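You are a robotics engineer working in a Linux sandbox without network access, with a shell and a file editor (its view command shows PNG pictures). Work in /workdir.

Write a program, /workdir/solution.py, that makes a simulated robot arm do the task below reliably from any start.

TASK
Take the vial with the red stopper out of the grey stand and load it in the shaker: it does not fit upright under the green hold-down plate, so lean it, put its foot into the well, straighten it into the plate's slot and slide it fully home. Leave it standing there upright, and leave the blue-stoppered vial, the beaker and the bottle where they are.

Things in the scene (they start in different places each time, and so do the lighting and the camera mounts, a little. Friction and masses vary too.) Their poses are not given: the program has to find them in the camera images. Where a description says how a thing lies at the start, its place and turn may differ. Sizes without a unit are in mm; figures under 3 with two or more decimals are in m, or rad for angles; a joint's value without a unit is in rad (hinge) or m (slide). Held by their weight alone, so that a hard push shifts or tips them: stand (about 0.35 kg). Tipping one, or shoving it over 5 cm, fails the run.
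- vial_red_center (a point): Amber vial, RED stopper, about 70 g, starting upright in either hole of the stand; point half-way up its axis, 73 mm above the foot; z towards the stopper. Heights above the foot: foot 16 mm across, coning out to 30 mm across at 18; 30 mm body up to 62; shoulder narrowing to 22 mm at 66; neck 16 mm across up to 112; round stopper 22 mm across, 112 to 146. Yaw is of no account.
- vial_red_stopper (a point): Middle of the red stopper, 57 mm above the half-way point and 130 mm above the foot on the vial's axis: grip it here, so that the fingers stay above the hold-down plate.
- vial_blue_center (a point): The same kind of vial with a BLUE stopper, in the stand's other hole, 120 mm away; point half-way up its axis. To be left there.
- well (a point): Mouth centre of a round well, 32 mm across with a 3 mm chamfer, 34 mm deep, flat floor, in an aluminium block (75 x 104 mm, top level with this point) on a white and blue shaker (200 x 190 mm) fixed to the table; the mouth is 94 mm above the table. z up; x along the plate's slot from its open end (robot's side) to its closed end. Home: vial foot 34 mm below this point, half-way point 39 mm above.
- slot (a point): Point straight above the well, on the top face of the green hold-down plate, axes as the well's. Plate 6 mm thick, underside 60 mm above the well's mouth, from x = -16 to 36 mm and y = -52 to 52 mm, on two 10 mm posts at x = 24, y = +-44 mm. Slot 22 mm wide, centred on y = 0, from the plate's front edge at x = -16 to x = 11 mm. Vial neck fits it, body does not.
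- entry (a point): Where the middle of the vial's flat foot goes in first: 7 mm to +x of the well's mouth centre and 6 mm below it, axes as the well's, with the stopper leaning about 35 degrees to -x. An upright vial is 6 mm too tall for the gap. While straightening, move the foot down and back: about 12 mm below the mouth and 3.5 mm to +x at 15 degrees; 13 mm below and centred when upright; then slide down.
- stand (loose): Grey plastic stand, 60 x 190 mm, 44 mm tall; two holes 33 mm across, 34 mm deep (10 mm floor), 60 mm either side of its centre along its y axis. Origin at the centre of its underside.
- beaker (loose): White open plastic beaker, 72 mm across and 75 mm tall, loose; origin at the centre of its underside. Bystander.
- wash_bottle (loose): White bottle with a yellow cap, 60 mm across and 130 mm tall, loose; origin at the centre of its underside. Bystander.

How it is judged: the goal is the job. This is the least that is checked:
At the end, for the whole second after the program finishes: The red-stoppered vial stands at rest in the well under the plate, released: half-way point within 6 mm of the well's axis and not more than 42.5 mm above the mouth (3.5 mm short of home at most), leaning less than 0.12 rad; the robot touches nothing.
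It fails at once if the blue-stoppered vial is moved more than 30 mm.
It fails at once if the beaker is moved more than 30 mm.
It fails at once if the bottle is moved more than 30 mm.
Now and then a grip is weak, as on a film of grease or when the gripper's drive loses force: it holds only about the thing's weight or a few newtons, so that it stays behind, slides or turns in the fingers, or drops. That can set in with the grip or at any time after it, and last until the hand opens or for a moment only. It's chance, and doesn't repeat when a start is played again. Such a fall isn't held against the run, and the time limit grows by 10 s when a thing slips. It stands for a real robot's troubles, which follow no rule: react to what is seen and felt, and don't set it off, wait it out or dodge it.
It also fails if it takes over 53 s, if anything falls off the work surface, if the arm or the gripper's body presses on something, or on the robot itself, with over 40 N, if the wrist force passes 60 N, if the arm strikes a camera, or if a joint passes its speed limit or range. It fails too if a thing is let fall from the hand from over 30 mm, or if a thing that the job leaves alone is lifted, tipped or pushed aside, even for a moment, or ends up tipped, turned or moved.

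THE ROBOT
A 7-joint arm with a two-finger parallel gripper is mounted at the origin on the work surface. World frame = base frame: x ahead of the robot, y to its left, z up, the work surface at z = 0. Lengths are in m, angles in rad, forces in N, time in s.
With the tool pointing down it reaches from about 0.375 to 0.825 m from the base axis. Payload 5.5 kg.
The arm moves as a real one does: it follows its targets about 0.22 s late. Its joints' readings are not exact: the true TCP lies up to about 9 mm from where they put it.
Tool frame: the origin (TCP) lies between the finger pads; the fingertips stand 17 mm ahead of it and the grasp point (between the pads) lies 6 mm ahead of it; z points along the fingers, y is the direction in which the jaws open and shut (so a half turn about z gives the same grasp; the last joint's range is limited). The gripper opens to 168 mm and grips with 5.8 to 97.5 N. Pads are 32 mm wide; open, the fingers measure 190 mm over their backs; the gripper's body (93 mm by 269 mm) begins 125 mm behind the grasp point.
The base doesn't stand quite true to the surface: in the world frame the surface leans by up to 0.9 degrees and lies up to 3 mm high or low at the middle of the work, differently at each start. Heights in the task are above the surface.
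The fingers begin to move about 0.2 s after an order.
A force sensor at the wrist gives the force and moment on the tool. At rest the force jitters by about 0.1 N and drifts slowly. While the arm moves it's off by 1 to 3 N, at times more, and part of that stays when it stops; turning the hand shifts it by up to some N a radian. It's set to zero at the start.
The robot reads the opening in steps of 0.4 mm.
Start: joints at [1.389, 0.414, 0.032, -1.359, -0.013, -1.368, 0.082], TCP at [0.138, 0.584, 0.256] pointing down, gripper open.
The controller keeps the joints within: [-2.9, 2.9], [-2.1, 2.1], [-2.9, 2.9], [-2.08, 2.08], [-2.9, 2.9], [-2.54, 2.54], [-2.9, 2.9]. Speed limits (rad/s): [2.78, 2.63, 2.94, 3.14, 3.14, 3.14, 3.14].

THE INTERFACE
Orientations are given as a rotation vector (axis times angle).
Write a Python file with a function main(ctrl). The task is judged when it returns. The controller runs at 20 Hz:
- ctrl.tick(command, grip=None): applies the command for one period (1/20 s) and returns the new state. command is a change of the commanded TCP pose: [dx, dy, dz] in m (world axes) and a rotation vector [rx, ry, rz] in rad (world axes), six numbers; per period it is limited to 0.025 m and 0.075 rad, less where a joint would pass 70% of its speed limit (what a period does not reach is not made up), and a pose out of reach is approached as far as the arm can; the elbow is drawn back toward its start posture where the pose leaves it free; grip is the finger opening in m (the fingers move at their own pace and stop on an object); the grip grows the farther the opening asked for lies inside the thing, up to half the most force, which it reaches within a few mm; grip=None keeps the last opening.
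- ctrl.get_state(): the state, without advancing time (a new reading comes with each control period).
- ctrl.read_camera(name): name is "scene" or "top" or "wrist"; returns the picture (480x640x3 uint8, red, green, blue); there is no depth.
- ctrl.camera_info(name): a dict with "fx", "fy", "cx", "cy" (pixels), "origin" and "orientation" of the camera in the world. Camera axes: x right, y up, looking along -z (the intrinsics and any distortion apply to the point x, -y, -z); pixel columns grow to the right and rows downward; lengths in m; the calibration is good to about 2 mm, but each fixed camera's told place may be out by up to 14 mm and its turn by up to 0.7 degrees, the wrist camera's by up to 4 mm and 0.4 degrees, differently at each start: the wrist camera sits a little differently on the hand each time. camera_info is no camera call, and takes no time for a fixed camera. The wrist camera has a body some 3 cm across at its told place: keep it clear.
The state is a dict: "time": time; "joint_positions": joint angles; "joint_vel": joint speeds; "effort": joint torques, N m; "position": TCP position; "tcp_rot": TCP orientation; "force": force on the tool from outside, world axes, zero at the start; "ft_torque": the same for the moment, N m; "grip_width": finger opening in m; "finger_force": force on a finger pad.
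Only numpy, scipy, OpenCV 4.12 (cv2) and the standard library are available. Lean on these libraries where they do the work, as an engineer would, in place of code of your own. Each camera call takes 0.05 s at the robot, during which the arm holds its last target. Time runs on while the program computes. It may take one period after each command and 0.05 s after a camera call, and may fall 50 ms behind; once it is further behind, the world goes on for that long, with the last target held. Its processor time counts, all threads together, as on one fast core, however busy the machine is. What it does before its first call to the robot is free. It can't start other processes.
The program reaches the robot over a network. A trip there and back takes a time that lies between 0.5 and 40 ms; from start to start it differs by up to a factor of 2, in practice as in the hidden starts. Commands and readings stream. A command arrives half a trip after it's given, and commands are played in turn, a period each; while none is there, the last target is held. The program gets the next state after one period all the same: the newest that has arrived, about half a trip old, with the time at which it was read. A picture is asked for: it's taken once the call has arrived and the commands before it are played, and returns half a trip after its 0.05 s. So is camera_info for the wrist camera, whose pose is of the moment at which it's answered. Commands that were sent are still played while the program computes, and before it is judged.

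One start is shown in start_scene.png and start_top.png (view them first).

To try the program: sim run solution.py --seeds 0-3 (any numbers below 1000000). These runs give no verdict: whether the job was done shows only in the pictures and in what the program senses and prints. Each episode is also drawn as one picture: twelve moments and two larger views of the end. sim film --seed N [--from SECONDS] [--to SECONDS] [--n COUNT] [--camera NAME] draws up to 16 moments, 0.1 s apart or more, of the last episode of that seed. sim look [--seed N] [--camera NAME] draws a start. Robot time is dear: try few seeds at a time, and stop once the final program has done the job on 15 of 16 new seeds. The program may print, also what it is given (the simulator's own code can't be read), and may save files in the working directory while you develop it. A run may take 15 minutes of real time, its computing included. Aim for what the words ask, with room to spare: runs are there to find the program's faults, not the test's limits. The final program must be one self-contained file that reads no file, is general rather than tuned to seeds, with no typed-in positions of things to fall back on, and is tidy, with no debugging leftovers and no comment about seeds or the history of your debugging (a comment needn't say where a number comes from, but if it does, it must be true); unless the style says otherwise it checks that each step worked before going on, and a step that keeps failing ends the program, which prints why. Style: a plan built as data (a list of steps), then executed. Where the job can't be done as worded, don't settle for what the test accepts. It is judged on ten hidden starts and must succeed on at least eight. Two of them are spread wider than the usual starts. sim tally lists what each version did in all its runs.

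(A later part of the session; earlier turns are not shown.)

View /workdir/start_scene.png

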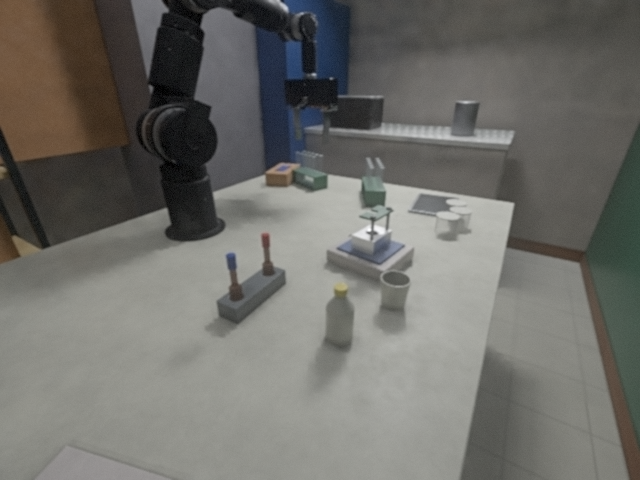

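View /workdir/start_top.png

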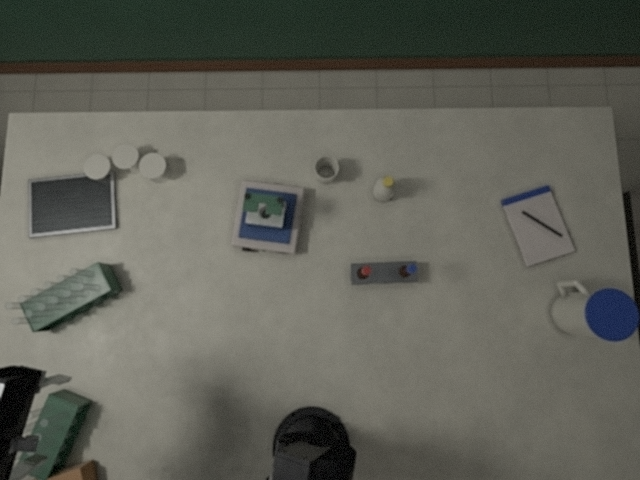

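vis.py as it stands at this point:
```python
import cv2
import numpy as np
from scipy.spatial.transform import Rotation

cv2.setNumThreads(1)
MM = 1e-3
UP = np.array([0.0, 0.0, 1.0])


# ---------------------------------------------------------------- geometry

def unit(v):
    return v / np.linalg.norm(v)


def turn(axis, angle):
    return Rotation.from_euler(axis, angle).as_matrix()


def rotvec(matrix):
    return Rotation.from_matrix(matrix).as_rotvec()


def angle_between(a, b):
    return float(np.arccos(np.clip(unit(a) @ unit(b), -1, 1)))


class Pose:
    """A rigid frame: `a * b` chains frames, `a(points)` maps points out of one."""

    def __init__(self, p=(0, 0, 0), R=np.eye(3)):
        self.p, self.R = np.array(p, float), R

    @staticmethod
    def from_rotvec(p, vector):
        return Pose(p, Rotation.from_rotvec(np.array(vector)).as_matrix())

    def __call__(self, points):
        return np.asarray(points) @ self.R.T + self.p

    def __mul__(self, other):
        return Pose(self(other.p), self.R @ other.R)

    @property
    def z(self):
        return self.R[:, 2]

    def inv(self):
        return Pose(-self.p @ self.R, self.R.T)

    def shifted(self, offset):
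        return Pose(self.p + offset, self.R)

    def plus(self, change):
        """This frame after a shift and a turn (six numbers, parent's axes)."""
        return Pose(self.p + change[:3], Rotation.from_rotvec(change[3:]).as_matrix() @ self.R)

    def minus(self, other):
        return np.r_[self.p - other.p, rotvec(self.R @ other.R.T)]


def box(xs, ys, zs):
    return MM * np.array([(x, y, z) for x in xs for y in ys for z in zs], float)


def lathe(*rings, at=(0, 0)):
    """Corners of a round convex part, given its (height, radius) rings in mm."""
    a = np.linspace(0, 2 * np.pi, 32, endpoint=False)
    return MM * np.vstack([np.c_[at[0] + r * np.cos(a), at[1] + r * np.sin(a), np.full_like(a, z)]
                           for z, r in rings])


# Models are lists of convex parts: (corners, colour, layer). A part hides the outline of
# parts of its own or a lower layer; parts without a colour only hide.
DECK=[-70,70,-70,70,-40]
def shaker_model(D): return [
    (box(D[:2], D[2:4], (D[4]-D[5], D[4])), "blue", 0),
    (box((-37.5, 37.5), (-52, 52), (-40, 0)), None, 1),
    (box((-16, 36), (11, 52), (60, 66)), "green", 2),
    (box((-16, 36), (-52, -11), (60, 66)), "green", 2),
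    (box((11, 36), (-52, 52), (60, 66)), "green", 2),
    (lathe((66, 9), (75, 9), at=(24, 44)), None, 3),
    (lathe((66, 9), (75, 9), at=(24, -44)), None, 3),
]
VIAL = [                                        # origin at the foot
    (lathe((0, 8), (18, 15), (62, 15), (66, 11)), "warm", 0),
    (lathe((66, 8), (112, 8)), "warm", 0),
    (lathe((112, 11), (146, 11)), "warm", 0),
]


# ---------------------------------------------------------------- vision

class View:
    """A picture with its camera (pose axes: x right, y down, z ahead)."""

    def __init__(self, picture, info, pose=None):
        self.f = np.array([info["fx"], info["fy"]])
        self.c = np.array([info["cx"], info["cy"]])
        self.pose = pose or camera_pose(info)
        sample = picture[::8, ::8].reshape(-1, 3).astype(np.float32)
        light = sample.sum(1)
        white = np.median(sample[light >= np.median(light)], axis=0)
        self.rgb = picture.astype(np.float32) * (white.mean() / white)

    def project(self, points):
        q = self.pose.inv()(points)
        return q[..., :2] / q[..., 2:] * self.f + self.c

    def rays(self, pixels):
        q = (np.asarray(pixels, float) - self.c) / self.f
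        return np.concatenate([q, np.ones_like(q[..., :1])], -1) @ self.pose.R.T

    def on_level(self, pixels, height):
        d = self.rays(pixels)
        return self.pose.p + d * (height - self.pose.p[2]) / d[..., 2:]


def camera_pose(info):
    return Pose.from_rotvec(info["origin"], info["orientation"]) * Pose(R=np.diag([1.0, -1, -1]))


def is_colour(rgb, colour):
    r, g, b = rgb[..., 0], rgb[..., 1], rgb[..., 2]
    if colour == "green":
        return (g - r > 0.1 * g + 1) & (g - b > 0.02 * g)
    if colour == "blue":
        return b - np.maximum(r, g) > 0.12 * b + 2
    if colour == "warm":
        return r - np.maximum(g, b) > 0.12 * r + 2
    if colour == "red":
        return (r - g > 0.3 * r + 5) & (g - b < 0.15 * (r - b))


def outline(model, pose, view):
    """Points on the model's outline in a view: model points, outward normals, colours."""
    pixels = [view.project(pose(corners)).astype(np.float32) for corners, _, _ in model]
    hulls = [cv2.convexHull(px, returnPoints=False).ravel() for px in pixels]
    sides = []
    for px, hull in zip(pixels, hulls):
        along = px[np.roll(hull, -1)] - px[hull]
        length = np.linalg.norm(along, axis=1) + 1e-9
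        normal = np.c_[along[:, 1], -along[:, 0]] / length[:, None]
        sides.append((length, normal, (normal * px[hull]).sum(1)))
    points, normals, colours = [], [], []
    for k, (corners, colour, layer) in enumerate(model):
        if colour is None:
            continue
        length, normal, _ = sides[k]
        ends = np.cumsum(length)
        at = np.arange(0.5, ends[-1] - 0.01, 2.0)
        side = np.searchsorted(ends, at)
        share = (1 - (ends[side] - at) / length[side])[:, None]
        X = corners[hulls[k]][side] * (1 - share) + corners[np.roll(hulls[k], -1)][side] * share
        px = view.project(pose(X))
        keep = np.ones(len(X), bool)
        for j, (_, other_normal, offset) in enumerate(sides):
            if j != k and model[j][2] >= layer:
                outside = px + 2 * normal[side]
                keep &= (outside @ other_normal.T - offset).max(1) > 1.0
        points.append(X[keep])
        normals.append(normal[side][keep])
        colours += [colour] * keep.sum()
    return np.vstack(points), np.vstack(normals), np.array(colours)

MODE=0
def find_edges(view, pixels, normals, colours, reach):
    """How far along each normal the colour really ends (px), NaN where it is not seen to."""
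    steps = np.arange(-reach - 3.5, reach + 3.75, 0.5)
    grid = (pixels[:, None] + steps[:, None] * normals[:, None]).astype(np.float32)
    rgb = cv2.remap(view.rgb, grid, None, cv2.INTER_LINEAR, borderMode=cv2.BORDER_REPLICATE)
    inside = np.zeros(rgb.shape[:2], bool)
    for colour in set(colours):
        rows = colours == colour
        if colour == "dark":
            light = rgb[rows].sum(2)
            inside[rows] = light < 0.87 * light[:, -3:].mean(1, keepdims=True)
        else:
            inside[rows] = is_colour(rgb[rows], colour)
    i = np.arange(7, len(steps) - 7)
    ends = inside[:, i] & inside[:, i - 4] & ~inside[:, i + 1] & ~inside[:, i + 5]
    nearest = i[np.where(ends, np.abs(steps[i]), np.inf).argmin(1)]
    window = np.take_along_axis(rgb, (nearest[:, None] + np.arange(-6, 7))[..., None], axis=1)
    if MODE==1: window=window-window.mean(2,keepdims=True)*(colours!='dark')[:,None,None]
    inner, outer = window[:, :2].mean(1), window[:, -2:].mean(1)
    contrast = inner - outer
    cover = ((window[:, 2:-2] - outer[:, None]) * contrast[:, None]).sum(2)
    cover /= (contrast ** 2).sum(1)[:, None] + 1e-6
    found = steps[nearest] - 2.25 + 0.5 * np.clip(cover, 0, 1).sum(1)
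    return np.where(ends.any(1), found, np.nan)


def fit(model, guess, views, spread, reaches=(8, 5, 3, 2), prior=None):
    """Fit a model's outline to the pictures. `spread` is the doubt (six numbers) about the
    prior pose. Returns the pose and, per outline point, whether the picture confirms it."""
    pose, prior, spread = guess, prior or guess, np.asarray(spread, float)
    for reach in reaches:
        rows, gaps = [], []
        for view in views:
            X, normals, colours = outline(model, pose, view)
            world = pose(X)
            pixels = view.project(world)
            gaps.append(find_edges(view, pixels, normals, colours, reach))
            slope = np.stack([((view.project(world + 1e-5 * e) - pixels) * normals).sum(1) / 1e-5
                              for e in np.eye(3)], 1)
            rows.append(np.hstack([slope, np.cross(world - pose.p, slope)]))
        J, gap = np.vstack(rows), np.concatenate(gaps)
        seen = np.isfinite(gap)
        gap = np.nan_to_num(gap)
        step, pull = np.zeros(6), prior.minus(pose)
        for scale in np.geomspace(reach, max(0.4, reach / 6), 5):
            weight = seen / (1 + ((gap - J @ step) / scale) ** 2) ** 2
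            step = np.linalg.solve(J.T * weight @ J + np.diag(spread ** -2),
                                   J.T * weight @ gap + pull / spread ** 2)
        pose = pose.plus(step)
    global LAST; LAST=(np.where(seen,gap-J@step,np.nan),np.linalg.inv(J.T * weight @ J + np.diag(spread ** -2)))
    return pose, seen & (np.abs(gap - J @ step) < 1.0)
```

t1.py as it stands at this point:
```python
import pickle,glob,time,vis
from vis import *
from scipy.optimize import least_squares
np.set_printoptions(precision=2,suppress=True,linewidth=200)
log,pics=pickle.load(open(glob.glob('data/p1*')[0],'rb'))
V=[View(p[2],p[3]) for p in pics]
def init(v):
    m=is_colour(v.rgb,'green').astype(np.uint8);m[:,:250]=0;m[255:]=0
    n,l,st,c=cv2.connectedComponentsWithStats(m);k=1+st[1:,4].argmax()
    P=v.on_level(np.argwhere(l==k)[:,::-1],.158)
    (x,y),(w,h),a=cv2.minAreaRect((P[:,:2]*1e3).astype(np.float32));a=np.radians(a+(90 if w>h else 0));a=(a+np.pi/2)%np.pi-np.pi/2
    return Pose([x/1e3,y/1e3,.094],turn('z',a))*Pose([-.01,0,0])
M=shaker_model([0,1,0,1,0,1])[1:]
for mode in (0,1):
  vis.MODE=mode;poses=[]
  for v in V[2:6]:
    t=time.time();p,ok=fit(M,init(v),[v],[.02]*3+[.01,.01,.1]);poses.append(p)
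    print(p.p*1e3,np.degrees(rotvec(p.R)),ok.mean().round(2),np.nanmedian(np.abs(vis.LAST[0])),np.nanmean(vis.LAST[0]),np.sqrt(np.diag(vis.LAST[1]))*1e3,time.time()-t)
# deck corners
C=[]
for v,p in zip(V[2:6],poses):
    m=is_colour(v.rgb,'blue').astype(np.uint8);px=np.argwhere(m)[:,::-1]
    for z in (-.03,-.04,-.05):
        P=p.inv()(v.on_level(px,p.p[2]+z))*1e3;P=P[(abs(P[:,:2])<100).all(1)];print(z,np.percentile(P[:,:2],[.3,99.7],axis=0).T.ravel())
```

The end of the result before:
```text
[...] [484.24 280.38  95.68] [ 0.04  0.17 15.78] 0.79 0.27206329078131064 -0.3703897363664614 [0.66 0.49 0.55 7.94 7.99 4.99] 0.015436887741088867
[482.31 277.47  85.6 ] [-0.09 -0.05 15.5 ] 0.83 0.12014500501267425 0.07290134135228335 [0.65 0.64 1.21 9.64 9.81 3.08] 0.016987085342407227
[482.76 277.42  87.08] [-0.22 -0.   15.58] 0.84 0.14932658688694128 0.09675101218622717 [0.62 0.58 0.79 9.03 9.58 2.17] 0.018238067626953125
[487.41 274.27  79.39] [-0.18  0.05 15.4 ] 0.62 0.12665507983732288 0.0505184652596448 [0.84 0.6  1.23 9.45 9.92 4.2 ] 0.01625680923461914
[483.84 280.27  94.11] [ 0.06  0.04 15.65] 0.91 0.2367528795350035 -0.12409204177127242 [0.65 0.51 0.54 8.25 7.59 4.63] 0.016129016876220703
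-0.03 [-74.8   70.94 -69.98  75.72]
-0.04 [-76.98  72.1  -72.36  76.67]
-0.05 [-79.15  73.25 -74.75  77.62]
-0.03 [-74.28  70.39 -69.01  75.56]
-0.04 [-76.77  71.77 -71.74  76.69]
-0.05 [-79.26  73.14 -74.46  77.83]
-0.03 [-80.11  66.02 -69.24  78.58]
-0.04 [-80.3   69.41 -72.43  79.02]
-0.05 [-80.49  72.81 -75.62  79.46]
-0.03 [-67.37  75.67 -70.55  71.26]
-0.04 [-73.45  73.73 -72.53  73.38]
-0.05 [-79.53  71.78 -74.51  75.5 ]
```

```bash
cd /workdir; cat > t2.py <<'E'
exec(open('t1.py').read().split("M=shaker")[0])
vis.MODE=1
def calib(V,poses,D):
  D=np.array(D,float)
  for it in range(5):
    M=shaker_model(list(D));S=[]
    for k,v in enumerate(V):
        poses[k],ok=fit(M,poses[k],[v],[.02]*3+[.02,.02,.1],reaches=(8,4,2))
        X,n,c=outline(M,poses[k],v);px=v.project(poses[k](X));g=find_edges(v,px,n,c,3);m=np.isfinite(g)
        S.append((X[m],n[m],c[m],px[m]+n[m]*g[m,None]))
    def res(x):
        out=[];d=x[:5]
        for k,(X,n,c,t) in enumerate(S):
            Y=X*1e3;b=c=='blue'
            Y[b,0]=d[0]+(Y[b,0]-D[0])*(d[1]-d[0])/(D[1]-D[0]);Y[b,1]=d[2]+(Y[b,1]-D[2])*(d[3]-d[2])/(D[3]-D[2]);Y[b,2]+=d[4]-D[4]
            out.append(((V[k].project(poses[k].plus(x[7+6*k:13+6*k]*1e-3)(Y*1e-3))-t)*n).sum(1)+np.where(b,x[5],x[6])*BIAS)
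        return np.concatenate(out+[x[5:7]*.01])
    o=least_squares(res,np.r_[D[:5],0,0,np.zeros(6*len(V))],loss='cauchy',f_scale=.3);D[:5]=o.x[:5]
  print(D,o.x[5:7],np.median(abs(o.fun)),np.mean(abs(o.fun)<.5))
  for p in poses:print(p.p*1e3,np.degrees(rotvec(p.R)))
  return D
if __name__=="__main__":
 for BIAS in (0,1):
  for th in (0.1,4,8):
    D=calib(V[2:6],[init(v) for v in V[2:6]],[-73,73,-73,73,-38,th])
E
python3 t2.py
```

```text
[-75.23  76.27 -74.76  76.73 -48.48   0.1 ] [-0.  0.] 0.1106481649914979 0.8190096755833808
[480.53 277.59  87.66] [-0.09  1.44 15.39]
[480.95 277.58  88.42] [-0.07  1.51 15.43]
[483.   275.57  87.32] [-0.33  1.32 15.37]
[480.7  279.22  91.87] [-0.23  1.83 15.48]
[-74.49  75.51 -74.27  75.76 -45.37   4.  ] [ 0. -0.] 0.11170240990047935 0.7878959276018099
[480.47 278.07  89.21] [ 0.05  1.34 15.4 ]
[480.92 277.98  89.31] [ 0.13  1.44 15.45]
[482.25 276.02  88.61] [-0.09  1.58 15.38]
[481.28 279.54  92.21] [-0.13  1.45 15.47]
[-74.98  75.92 -74.29  76.62 -46.59   8.  ] [-0.  0.] 0.11079692019907944 0.8029445073612684
[480.64 277.42  86.98] [-0.14  1.4  15.39]
[481.08 277.4   87.67] [-0.11  1.47 15.43]
[483.26 275.35  86.31] [-0.29  1.6  15.39]
[480.13 278.77  91.18] [-0.37  2.08 15.51]
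[-69.81  75.89 -71.83  73.88 -38.32   0.1 ] [-0.84 -0.35] 0.0869662395069363 0.8800277392510403
[479.76 279.72 110.13] [-0.6   0.5  15.42]
[480.12 279.65 107.25] [-0.58  0.57 15.45]
[479.88 277.22  87.18] [ 1.09  4.78 15.52]
[484.16 281.45  94.6 ] [ 1.15 -0.14 15.18]
[-69.89  71.67 -68.84  72.68 -38.04   4.  ] [ 2.26 -0.41] 0.1575806714258135 0.8468677494199536
[479.68 277.29  83.66] [ 0.19  2.37 15.38]
[480.15 277.15  83.64] [ 0.29  2.51 15.44]
[481.62 275.17  84.  ] [ 0.38  4.27 15.5 ]
[481.81 280.28  93.31] [ 0.37  1.37 15.37]
[-68.6   73.34 -70.35  71.74 -35.26   8.  ] [ 0.87 -0.34] 0.09434433556813088 0.8774279973208305
[479.31 279.78 106.64] [-0.24  1.07 15.42]
[479.74 279.6  103.32] [-0.08  1.2  15.44]
[478.79 277.5   88.44] [ 1.35  5.54 15.53]
[484.28 279.18  94.37] [-1.11 -0.16 15.81]
```

```bash
cd /workdir; cat > t3.py <<'E'
exec(open('t1.py').read().split("M=shaker")[0])
vis.MODE=1
def draw(v,M,p,sc=5,img=None):
    X,n,c=outline(M,p,v);px=v.project(p(X));g=find_edges(v,px,n,c,3)
    c0=((px.min(0)+px.max(0))/2).astype(int)-100;c0=np.clip(c0,0,[440,280])
    im=cv2.resize(np.clip(v.rgb[c0[1]:c0[1]+200,c0[0]:c0[0]+200,::-1],0,255).astype(np.uint8),None,fx=sc,fy=sc,interpolation=cv2.INTER_CUBIC)
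    f=lambda q:tuple(((q-c0+.5)*sc).astype(int).tolist())
    for a,b,e in zip(px,n,g):
        if np.isfinite(e): cv2.line(im,f(a),f(a+b*e*8),(0,255,255),1);cv2.circle(im,f(a),1,(0,0,255),-1)
        else: cv2.circle(im,f(a),1,(255,0,255),-1)
    return im
if __name__=="__main__":
  M=shaker_model([-75,75,-75,75,-44,4]);o=[]
  for v in V[2:6]:
    p,ok=fit(M,init(v),[v],[.02]*3+[.02,.02,.1]);print(p.p*1e3,np.degrees(rotvec(p.R)),ok.mean());o.append(draw(v,M,p,4))
  cv2.imwrite('m.png',np.vstack([np.hstack(o[:2]),np.hstack(o[2:])]))
  g=V[3].rgb.sum(2)
  for u in (5,40,80,150,320,600,635):
    c=g[354:367,u-4:u+4].mean(1);print(u,353.5+((c-c[-1])/(c[0]-c[-1])).clip(0,1).sum())
E
python3 t3.py
```

View /workdir/m.png

```text
[480.7  278.24  87.31] [ 0.54  1.21 15.4 ] 0.8961038961038961
[481.14 278.17  87.68] [ 0.58  1.31 15.44] 0.9085923217550275
[482.86 276.23  87.12] [ 0.38  1.51 15.43] 0.6870588235294117
[481.25 279.94  91.63] [ 0.36  1.22 15.36] 0.8347280334728033
5 360.68063
40 360.41324
80 360.29785
150 360.27484
320 359.86957
600 359.07446
635 358.98828
```

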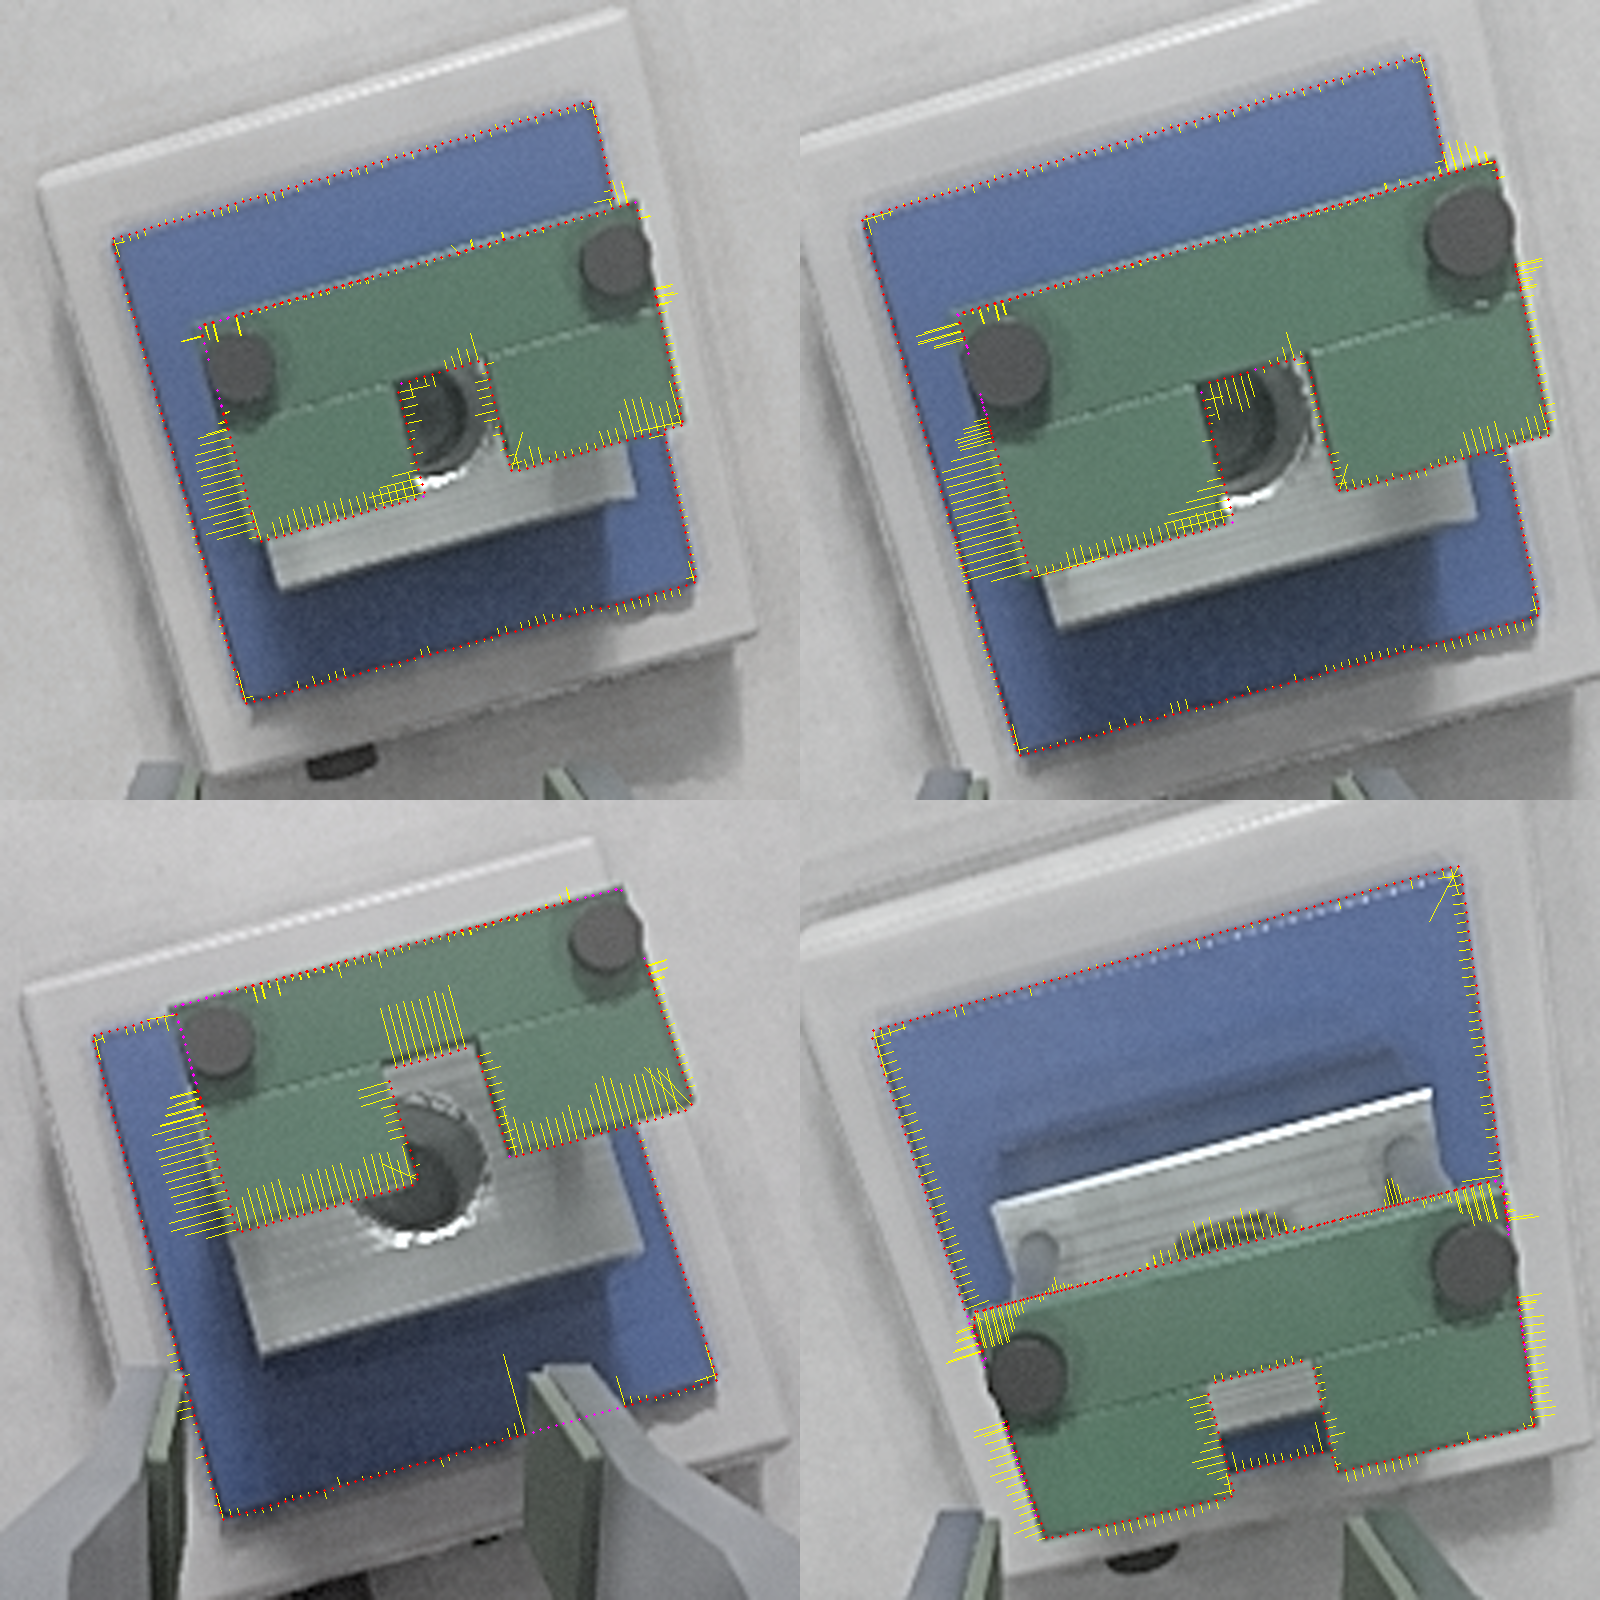

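```bash
cd /workdir; cat > t4.py <<'E'
exec(open('t3.py').read().split("if __name__")[0])
M=shaker_model([-75,75,-75,75,-44,4])
for v in (V[3],V[5]):
  p,ok=fit(M,init(v),[v],[.02]*3+[.02,.02,.1])
  for name,a,b,n in (('far',(36,25,66),(36,-10,66),(1,0,0)),('left',(-12,52,66),(8,52,66),(0,1,0)),('right',(-12,-52,66),(0,-52,66),(0,-1,0)),('near',(-16,20,66),(-16,45,66),(-1,0,0))):
    X=np.linspace(a,b,30)*1e-3;px=v.project(p(X));N=unit((v.project(p(X+np.array(n)*1e-3))-px).mean(0));st=np.arange(-4,6.1,1)
    g=cv2.remap(v.rgb,(px[:,None]+st[:,None]*N).astype(np.float32),None,cv2.INTER_LINEAR).mean(0);print(name);print(g.T.round())
cv2.imwrite('m.png',cv2.resize(pics[3][2][90:215,280:445,::-1],None,fx=10,fy=10,interpolation=cv2.INTER_NEAREST))
E
python3 t4.py
```

View /workdir/m.png

```text
far
[[ 97.  97.  95.  96. 123. 126.  90.  88.  90.  91.  91.]
 [126. 125. 123. 122. 148. 150. 112. 109. 112. 112. 113.]
 [112. 112. 112. 117. 151. 165. 137. 144. 151. 154. 156.]]
left
[[ 96.  97.  97.  97.  98. 101.  90.  77.  76.  79.  79.]
 [124. 125. 125. 125. 125. 127. 114.  98.  95.  96.  96.]
 [109. 110. 110. 112. 114. 121. 116. 110. 117. 124. 128.]]
right
[[102. 102. 101.  98. 109. 163. 193. 181. 180. 180. 176.]
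 [130. 129. 126. 119. 126. 175. 200. 184. 181. 181. 176.]
 [114. 114. 112. 107. 116. 169. 197. 183. 181. 180. 176.]]
near
[[ 95.  95.  93.  90. 137. 168. 164. 158. 161. 162. 165.]
 [123. 122. 117. 109. 153. 179. 173. 165. 167. 168. 170.]
 [108. 108. 104.  99. 146. 175. 170. 163. 166. 167. 169.]]
far
[[ 98.  98.  95. 103. 120. 120. 121. 117. 102. 105. 109.]
 [125. 124. 122. 130. 147. 146. 144. 135. 114. 114. 115.]
 [111. 110. 108. 116. 134. 134. 135. 128. 110. 112. 114.]]
left
[[ 89.  89.  89.  88.  80. 125. 179. 183. 181. 181. 181.]
 [119. 119. 117. 113. 100. 140. 188. 188. 183. 181. 181.]
 [103. 103. 101.  99.  88. 132. 184. 186. 183. 182. 181.]]
right
[[ 96.  97.  97.  95.  98. 139. 187. 185. 182. 182. 183.]
 [124. 124. 123. 118. 116. 152. 196. 189. 184. 183. 184.]
 [108. 109. 108. 105. 105. 145. 193. 188. 184. 184. 184.]]
near
[[ 88.  89.  90.  88.  95. 118. 128. 129. 131. 134. 134.]
 [120. 120. 118. 112. 112. 129. 134. 132. 132. 134. 134.]
 [103. 103. 103.  98. 102. 122. 131. 130. 131. 133. 133.]]
```

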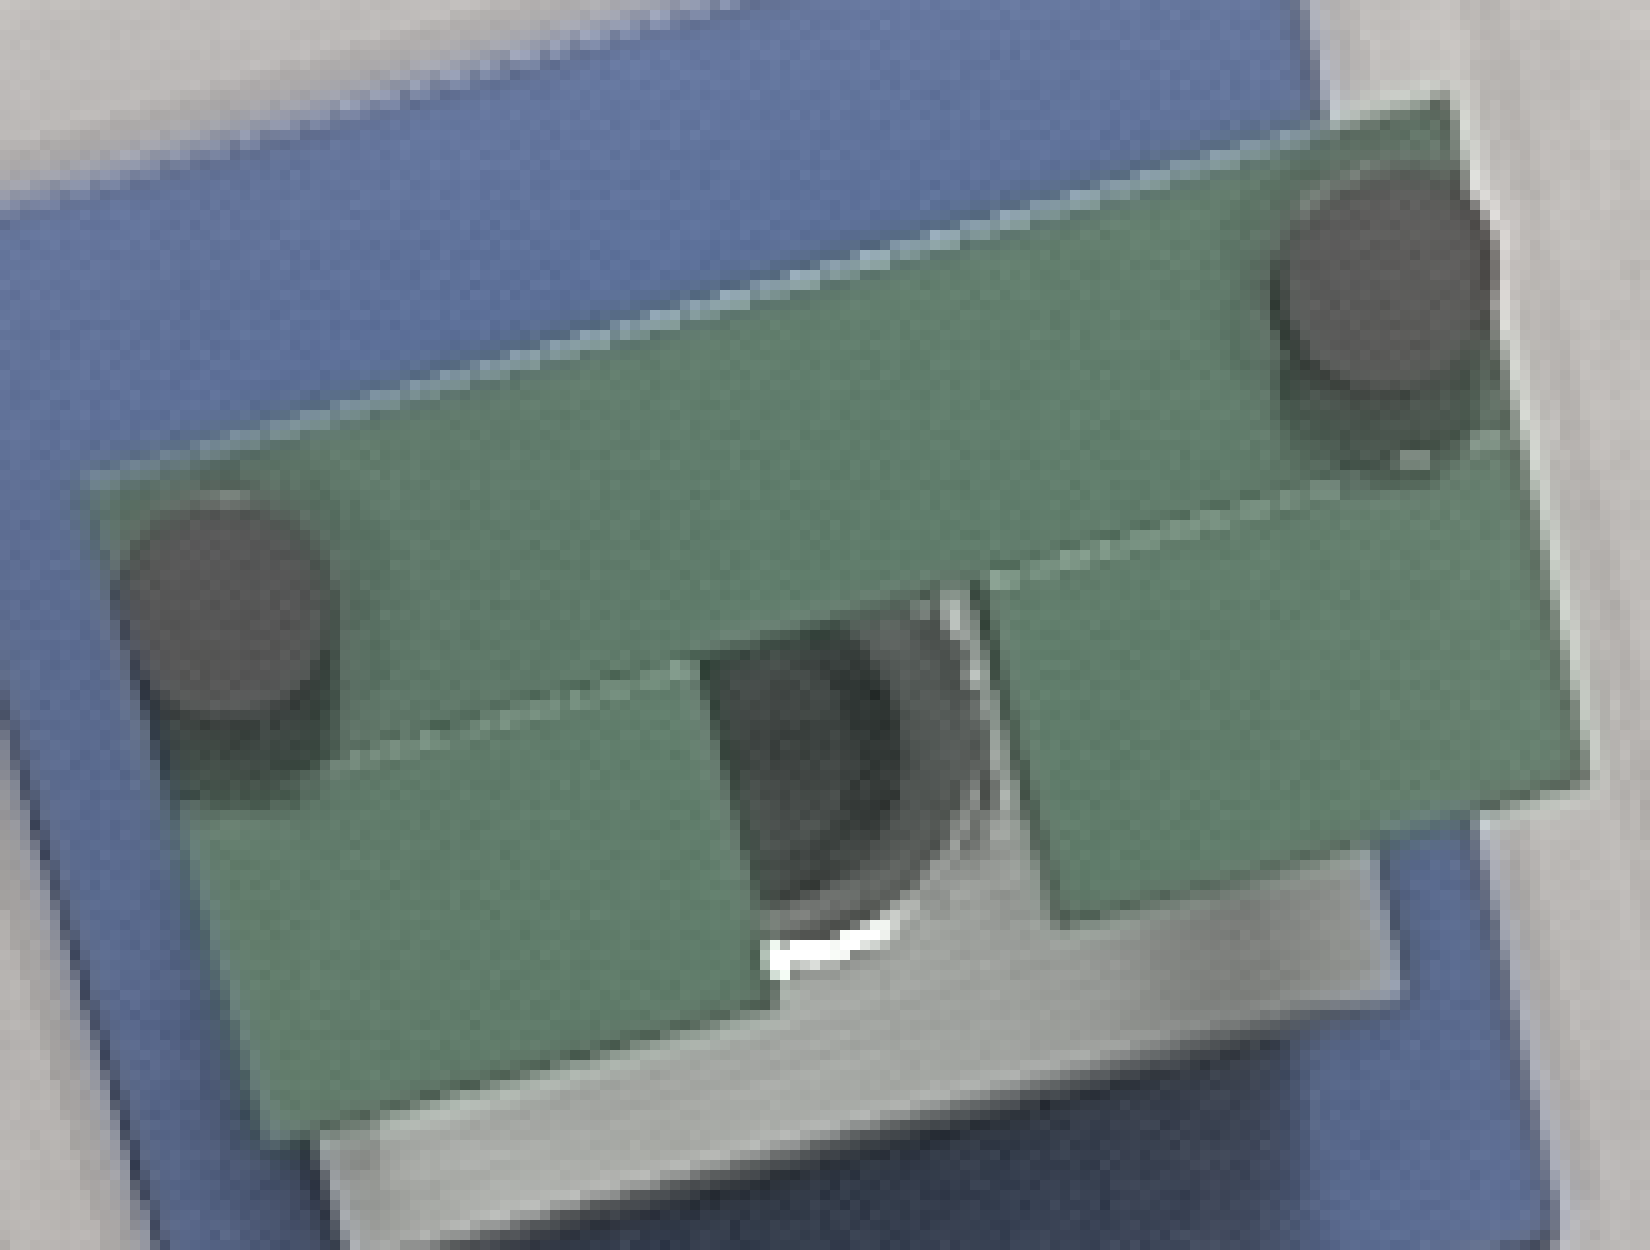

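```bash
cd /workdir; python3 - <<'E'
s=open('vis.py').read()
a=s.index("    window = np.take_along_axis");b=s.index("def fit(")
s=s[:a]+'''    # Colour is blurred in the pictures and brightness is sharp: place the edge by brightness.
    light = rgb @ LUMA
    slope = np.abs(light[:, 2:] - light[:, :-2])
    rows, near = np.arange(len(pixels)), np.arange(-3, 5)
    peak = nearest - 1 + near[(slope[rows[:, None], nearest[:, None] - 1 + near]).argmax(1)]
    around = np.arange(-2, 3)
    hump = slope[rows[:, None], peak[:, None] + around]
    hump = np.maximum(hump - 0.4 * hump[:, 2:3], 0) + 1e-6
    found = steps[peak + 1] + 0.5 * hump @ around / hump.sum(1)
    sharp = slope[rows, peak] > np.maximum(6, np.maximum(slope[rows, peak - 1], slope[rows, peak + 1]) - 1e-3)
    return np.where(ends.any(1) & sharp, found, np.nan)


'''+s[b:]
s=s.replace("MODE=0\n","LUMA = np.array([0.299, 0.587, 0.114], np.float32)\n")
open('vis.py','w').write(s)
E
sed -i 's/for mode in (0,1)/for mode in (0,)/' t1.py; python3 t1.py; python3 t2.py
```

```text
[482.1  277.79  88.43] [-0.08 -0.02 15.69] 0.61 0.3673051425096799 0.0660306379320577 [0.66 0.72 1.79 9.84 9.85 3.96] 0.04436612129211426
[482.55 278.49  91.05] [-0.21 -0.02 15.6 ] 0.71 0.5989819147702913 -0.05343981081809119 [0.62 0.62 0.81 9.59 9.61 3.68] 0.01913285255432129
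[482.91 276.68  90.89] [-0.2   0.11 15.36] 0.58 0.23164075959002542 -0.23325347813972053 [0.82 0.59 1.3  8.9  9.74 4.84] 0.019504547119140625
[484.25 280.34  95.49] [ 0.04  0.27 15.63] 0.77 0.23799773744095673 -0.2490921237095884 [0.64 0.5  0.53 7.99 7.78 4.91] 0.020572662353515625
-0.03 [-74.08  70.79 -69.66  75.15]
-0.04 [-76.25  71.96 -72.04  76.09]
-0.05 [-78.42  73.12 -74.43  77.04]
-0.03 [-73.38  69.76 -69.01  74.03]
-0.04 [-75.87  71.13 -71.73  75.16]
-0.05 [-78.37  72.5  -74.46  76.3 ]
-0.03 [-76.16  65.81 -69.1   74.58]
-0.04 [-76.34  69.22 -72.28  75.03]
-0.05 [-76.52  72.63 -75.47  75.47]
-0.03 [-66.82  75.65 -70.23  71.01]
-0.04 [-72.85  73.75 -72.21  73.12]
-0.05 [-78.89  71.84 -74.2   75.24]
[-74.73  74.99 -74.83  75.76 -48.8    0.1 ] [-0. -0.] 0.20419044522118296 0.7237866986219293
[480.13 278.12  92.11] [-0.35  1.3  15.4 ]
[480.77 278.21  92.16] [-0.39  1.66 15.41]
[481.89 276.22  91.67] [-0.63  0.94 15.31]
[482.41 279.72  95.18] [-0.26  1.79 15.54]
[-74.59  75.05 -74.39  75.95 -47.97   4.  ] [-0. -0.] 0.21380151672022268 0.7291169451073986
[480.19 278.23  92.27] [-0.25  1.25 15.42]
[480.94 278.39  92.34] [-0.33  1.75 15.39]
[481.78 276.34  91.78] [-0.52  1.   15.34]
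[482.27 279.73  95.25] [-0.24  1.93 15.52]
[-74.31  74.28 -73.91  75.54 -45.92   8.  ] [ 0. -0.] 0.20867386212564626 0.727489564698867
[480.48 278.54  92.89] [-0.12  1.28 15.41]
[480.68 278.49  92.55] [-0.12  1.25 15.53]
[481.46 276.61  92.41] [-0.36  1.04 15.34]
[482.56 279.87  95.17] [-0.14  1.64 15.53]
[-76.38  74.9  -75.01  77.2  -48.01   0.1 ] [-0.34 -0.29] 0.20266109654043696 0.7586206896551724
[480.37 276.34  80.57] [ 1.07  2.08 15.43]
[480.87 276.26  81.97] [ 1.13  2.16 15.47]
[483.4  275.43  86.02] [-0.81  1.67 15.36]
[481.05 280.73  95.07] [ 0.91  2.74 15.31]
[-74.09  77.93 -75.6   77.59 -38.49   4.  ] [-3.04 -0.19] 0.19487906149263504 0.7584683357879234
[479.51 281.22 116.01] [-0.92 -0.05 15.45]
[479.89 280.89 112.92] [-0.63  0.05 15.56]
[478.86 278.2   94.24] [ 1.14  3.02 15.6 ]
[485.61 279.04  96.  ] [-1.5  -0.55 15.96]
[-73.89  77.65 -75.32  77.42 -37.1    8.  ] [-3.09 -0.2 ] 0.19980722853621732 0.7703383729301656
[479.4  281.48 111.04] [-1.48  0.12 15.46]
[479.66 281.59 107.82] [-1.63  0.24 15.55]
[478.98 277.97  93.4 ] [ 1.02  3.25 15.66]
[485.26 279.3   95.96] [-1.19 -0.24 15.92]
```

```bash
cd /workdir; sed -i 's/-75,75,-75,75,-44,4/-74,74,-74,74,-44,6/' t3.py; python3 t3.py | head -4
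```

View /workdir/m.png

```text
[480.29 279.04  93.79] [ 0.22  1.17 15.39] 0.697228144989339
[480.61 278.98  93.2 ] [ 0.28  1.18 15.61] 0.7241379310344828
[480.78 277.17  93.92] [-0.03  1.04 15.46] 0.6443418013856813
[483.15 280.31  95.69] [ 0.16  1.31 15.51] 0.7717842323651453
```

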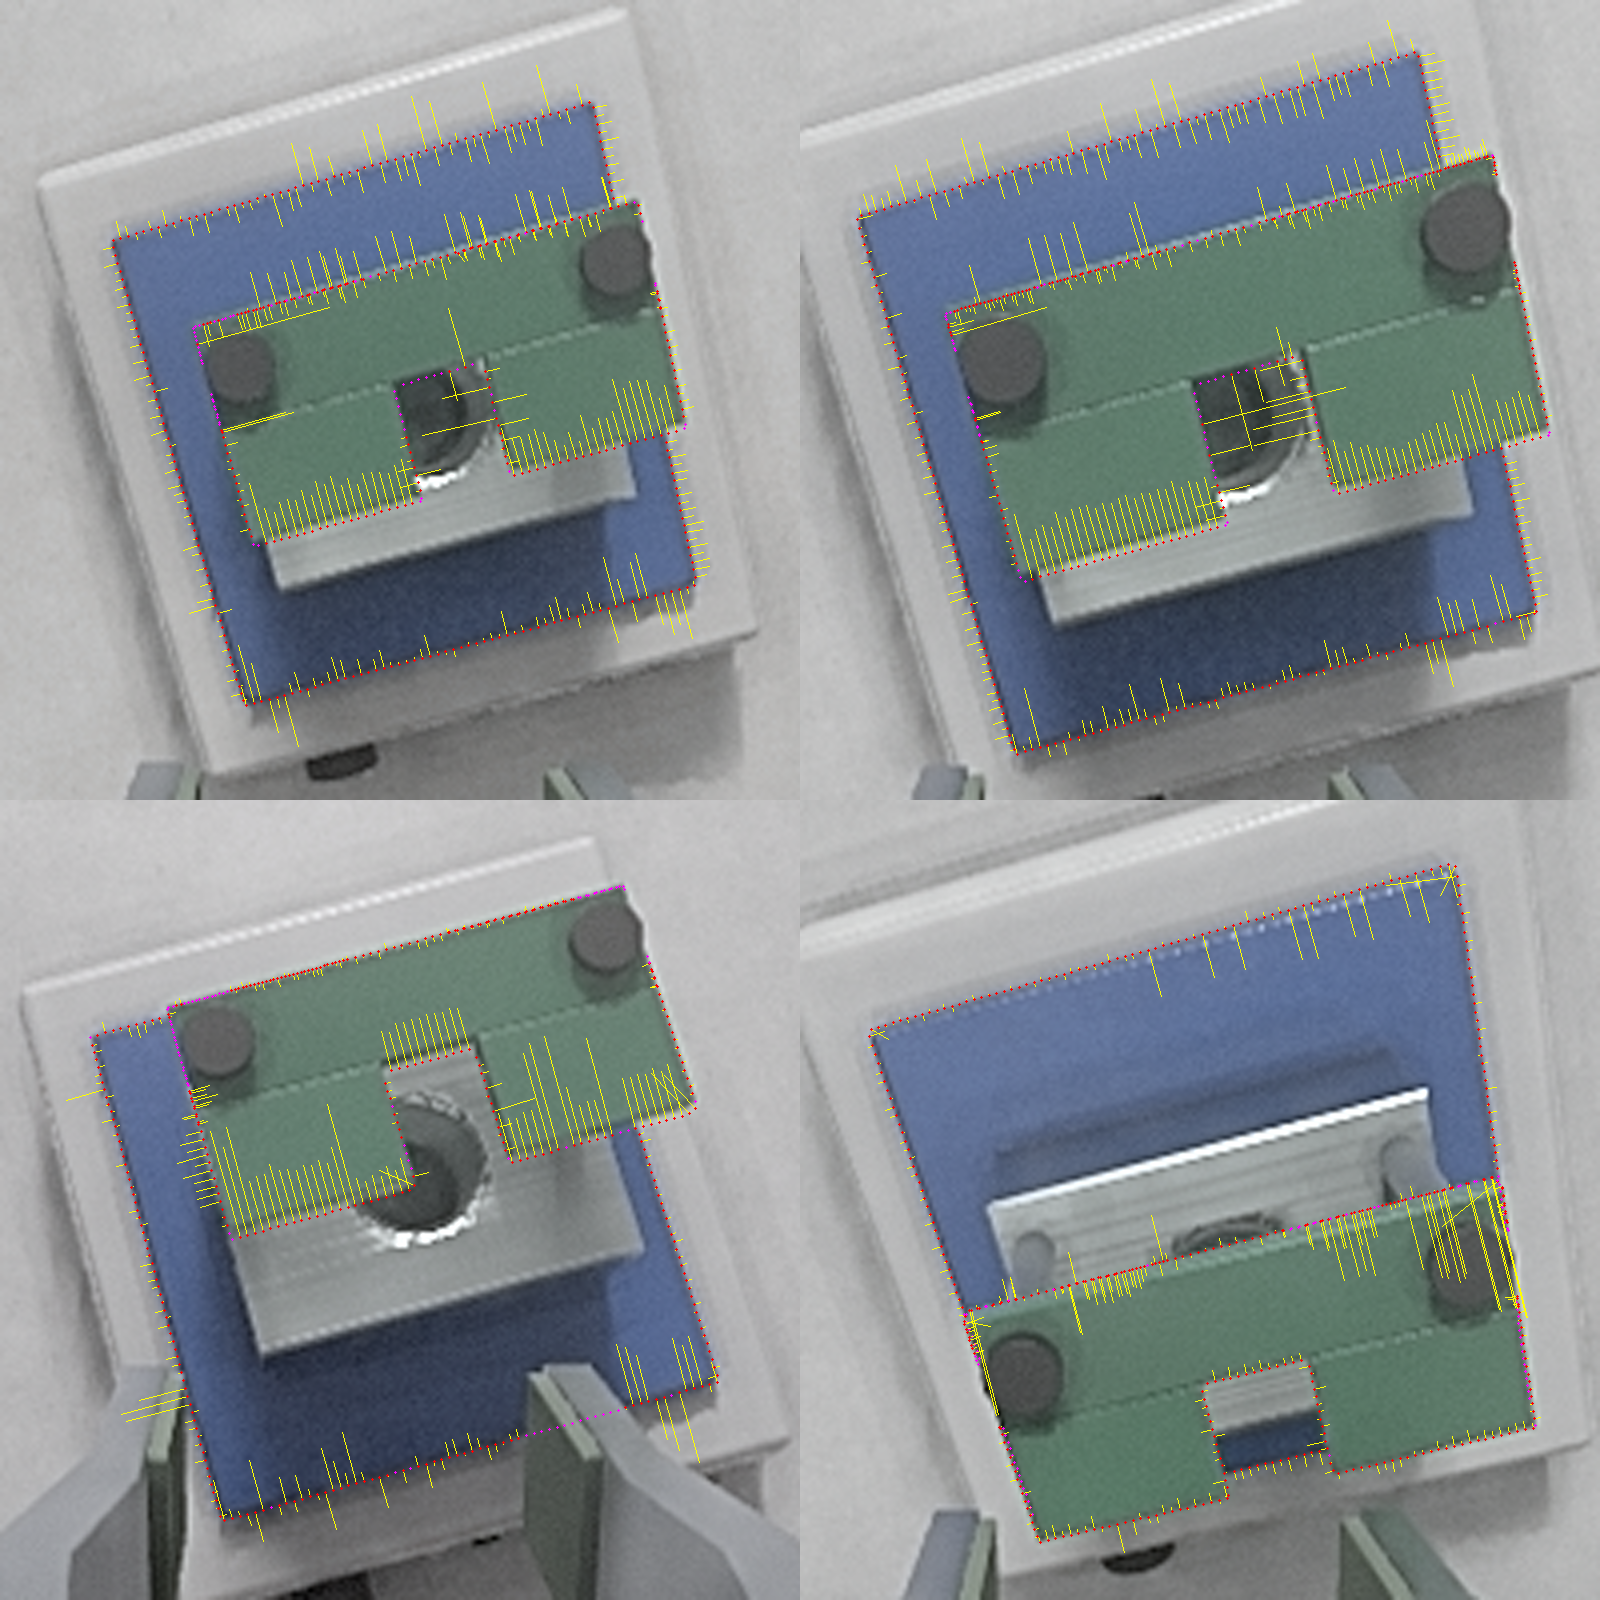

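```bash
cd /workdir; python3 - <<'E'
s=open('vis.py').read()
a=s.index("    rows, near = ");b=s.index("def fit(")
s=s[:a]+'''    rows = np.arange(len(pixels))[:, None]
    near = nearest[:, None] - 1 + np.arange(-3, 6)
    here = slope[rows, near]
    peaks = ((here >= slope[rows, near - 1]) & (here >= slope[rows, near + 1])
             & (here > np.maximum(6, 0.5 * here.max(1, keepdims=True))))
    outermost = np.where(peaks, near, near[:, :1]).max(1)
    around = np.arange(-2, 3)
    hump = slope[rows, outermost[:, None] + around]
    hump = np.maximum(hump - 0.4 * hump[:, 2:3], 0) + 1e-6
    found = steps[outermost + 1] + 0.5 * hump @ around / hump.sum(1)
    return np.where(ends.any(1) & peaks.any(1), found, np.nan)


'''+s[b:]
s=s.replace("i = np.arange(7, len(steps) - 7)","i = np.arange(7, len(steps) - 9)").replace("reach + 3.75","reach + 4.75")
s=s.replace("box((-16, 36), (11","box((-16, 13), (11").replace("box((-16, 36), (-52","box((-16, 13), (-52")
open('vis.py','w').write(s)
E
python3 t1.py | head -4; sed -i 's/for BIAS in (0,1)/for BIAS in (0,)/' t2.py; python3 t2.py;python3 t3.py | head -4
```

View /workdir/m.png

```text
[482.7  279.27  93.96] [-0.01  0.03 15.47] 0.49 0.18002325529006208 0.15110807784666083 [0.66 0.66 1.16 9.89 9.92 5.6 ] 0.03964686393737793
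[482.94 279.13  92.87] [-0.02  0.07 15.45] 0.54 0.1765775857920356 0.16155685860875765 [0.63 0.61 0.67 9.66 9.81 3.82] 0.018924236297607422
[483.43 276.6   90.16] [-0.23  0.12 15.72] 0.7 0.4562700481117616 -0.07994004191724768 [0.82 0.62 1.43 9.16 9.83 6.31] 0.01775527000427246
[484.41 280.36  95.75] [ 0.01  0.28 15.62] 0.84 0.1927407753080841 0.1045746997692683 [0.68 0.51 0.59 8.37 8.23 5.39] 0.01848912239074707
[-74.69  74.98 -74.71  75.38 -48.06   0.1 ] [-0.  0.] 0.18535768688868032 0.7508283631544069
[480.83 278.57  93.3 ] [-0.34  1.76 15.43]
[481.1  278.54  92.91] [-0.33  1.76 15.43]
[481.61 276.41  92.12] [-0.53  1.28 15.38]
[482.61 279.84  95.63] [-0.22  1.9  15.55]
[-74.49  74.72 -74.36  75.24 -46.8    4.  ] [-0. -0.] 0.1722993632146822 0.7553050397877984
[480.82 278.76  93.51] [-0.18  1.74 15.41]
[481.14 278.72  93.08] [-0.17  1.73 15.43]
[481.4  276.62  92.4 ] [-0.37  1.39 15.38]
[482.68 279.98  95.56] [-0.09  1.8  15.5 ]
[-74.23  74.   -73.99  74.74 -44.61   8.  ] [-0.  0.] 0.17843199121437067 0.75480450629556
[480.97 278.94  93.78] [-0.04  1.59 15.42]
[481.27 278.89  93.15] [-0.03  1.6  15.43]
[481.24 276.81  92.67] [-0.22  1.4  15.36]
[482.83 280.06  95.33] [-0.02  1.54 15.53]
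[480.97 279.28  94.85] [ 0.12  1.58 15.44] 0.7029702970297029
[481.25 279.21  93.88] [ 0.14  1.63 15.46] 0.6875
[480.72 277.18  94.04] [-0.08  1.28 15.38] 0.6756756756756757
[483.23 280.33  95.84] [ 0.15  1.38 15.51] 0.7941176470588235
```

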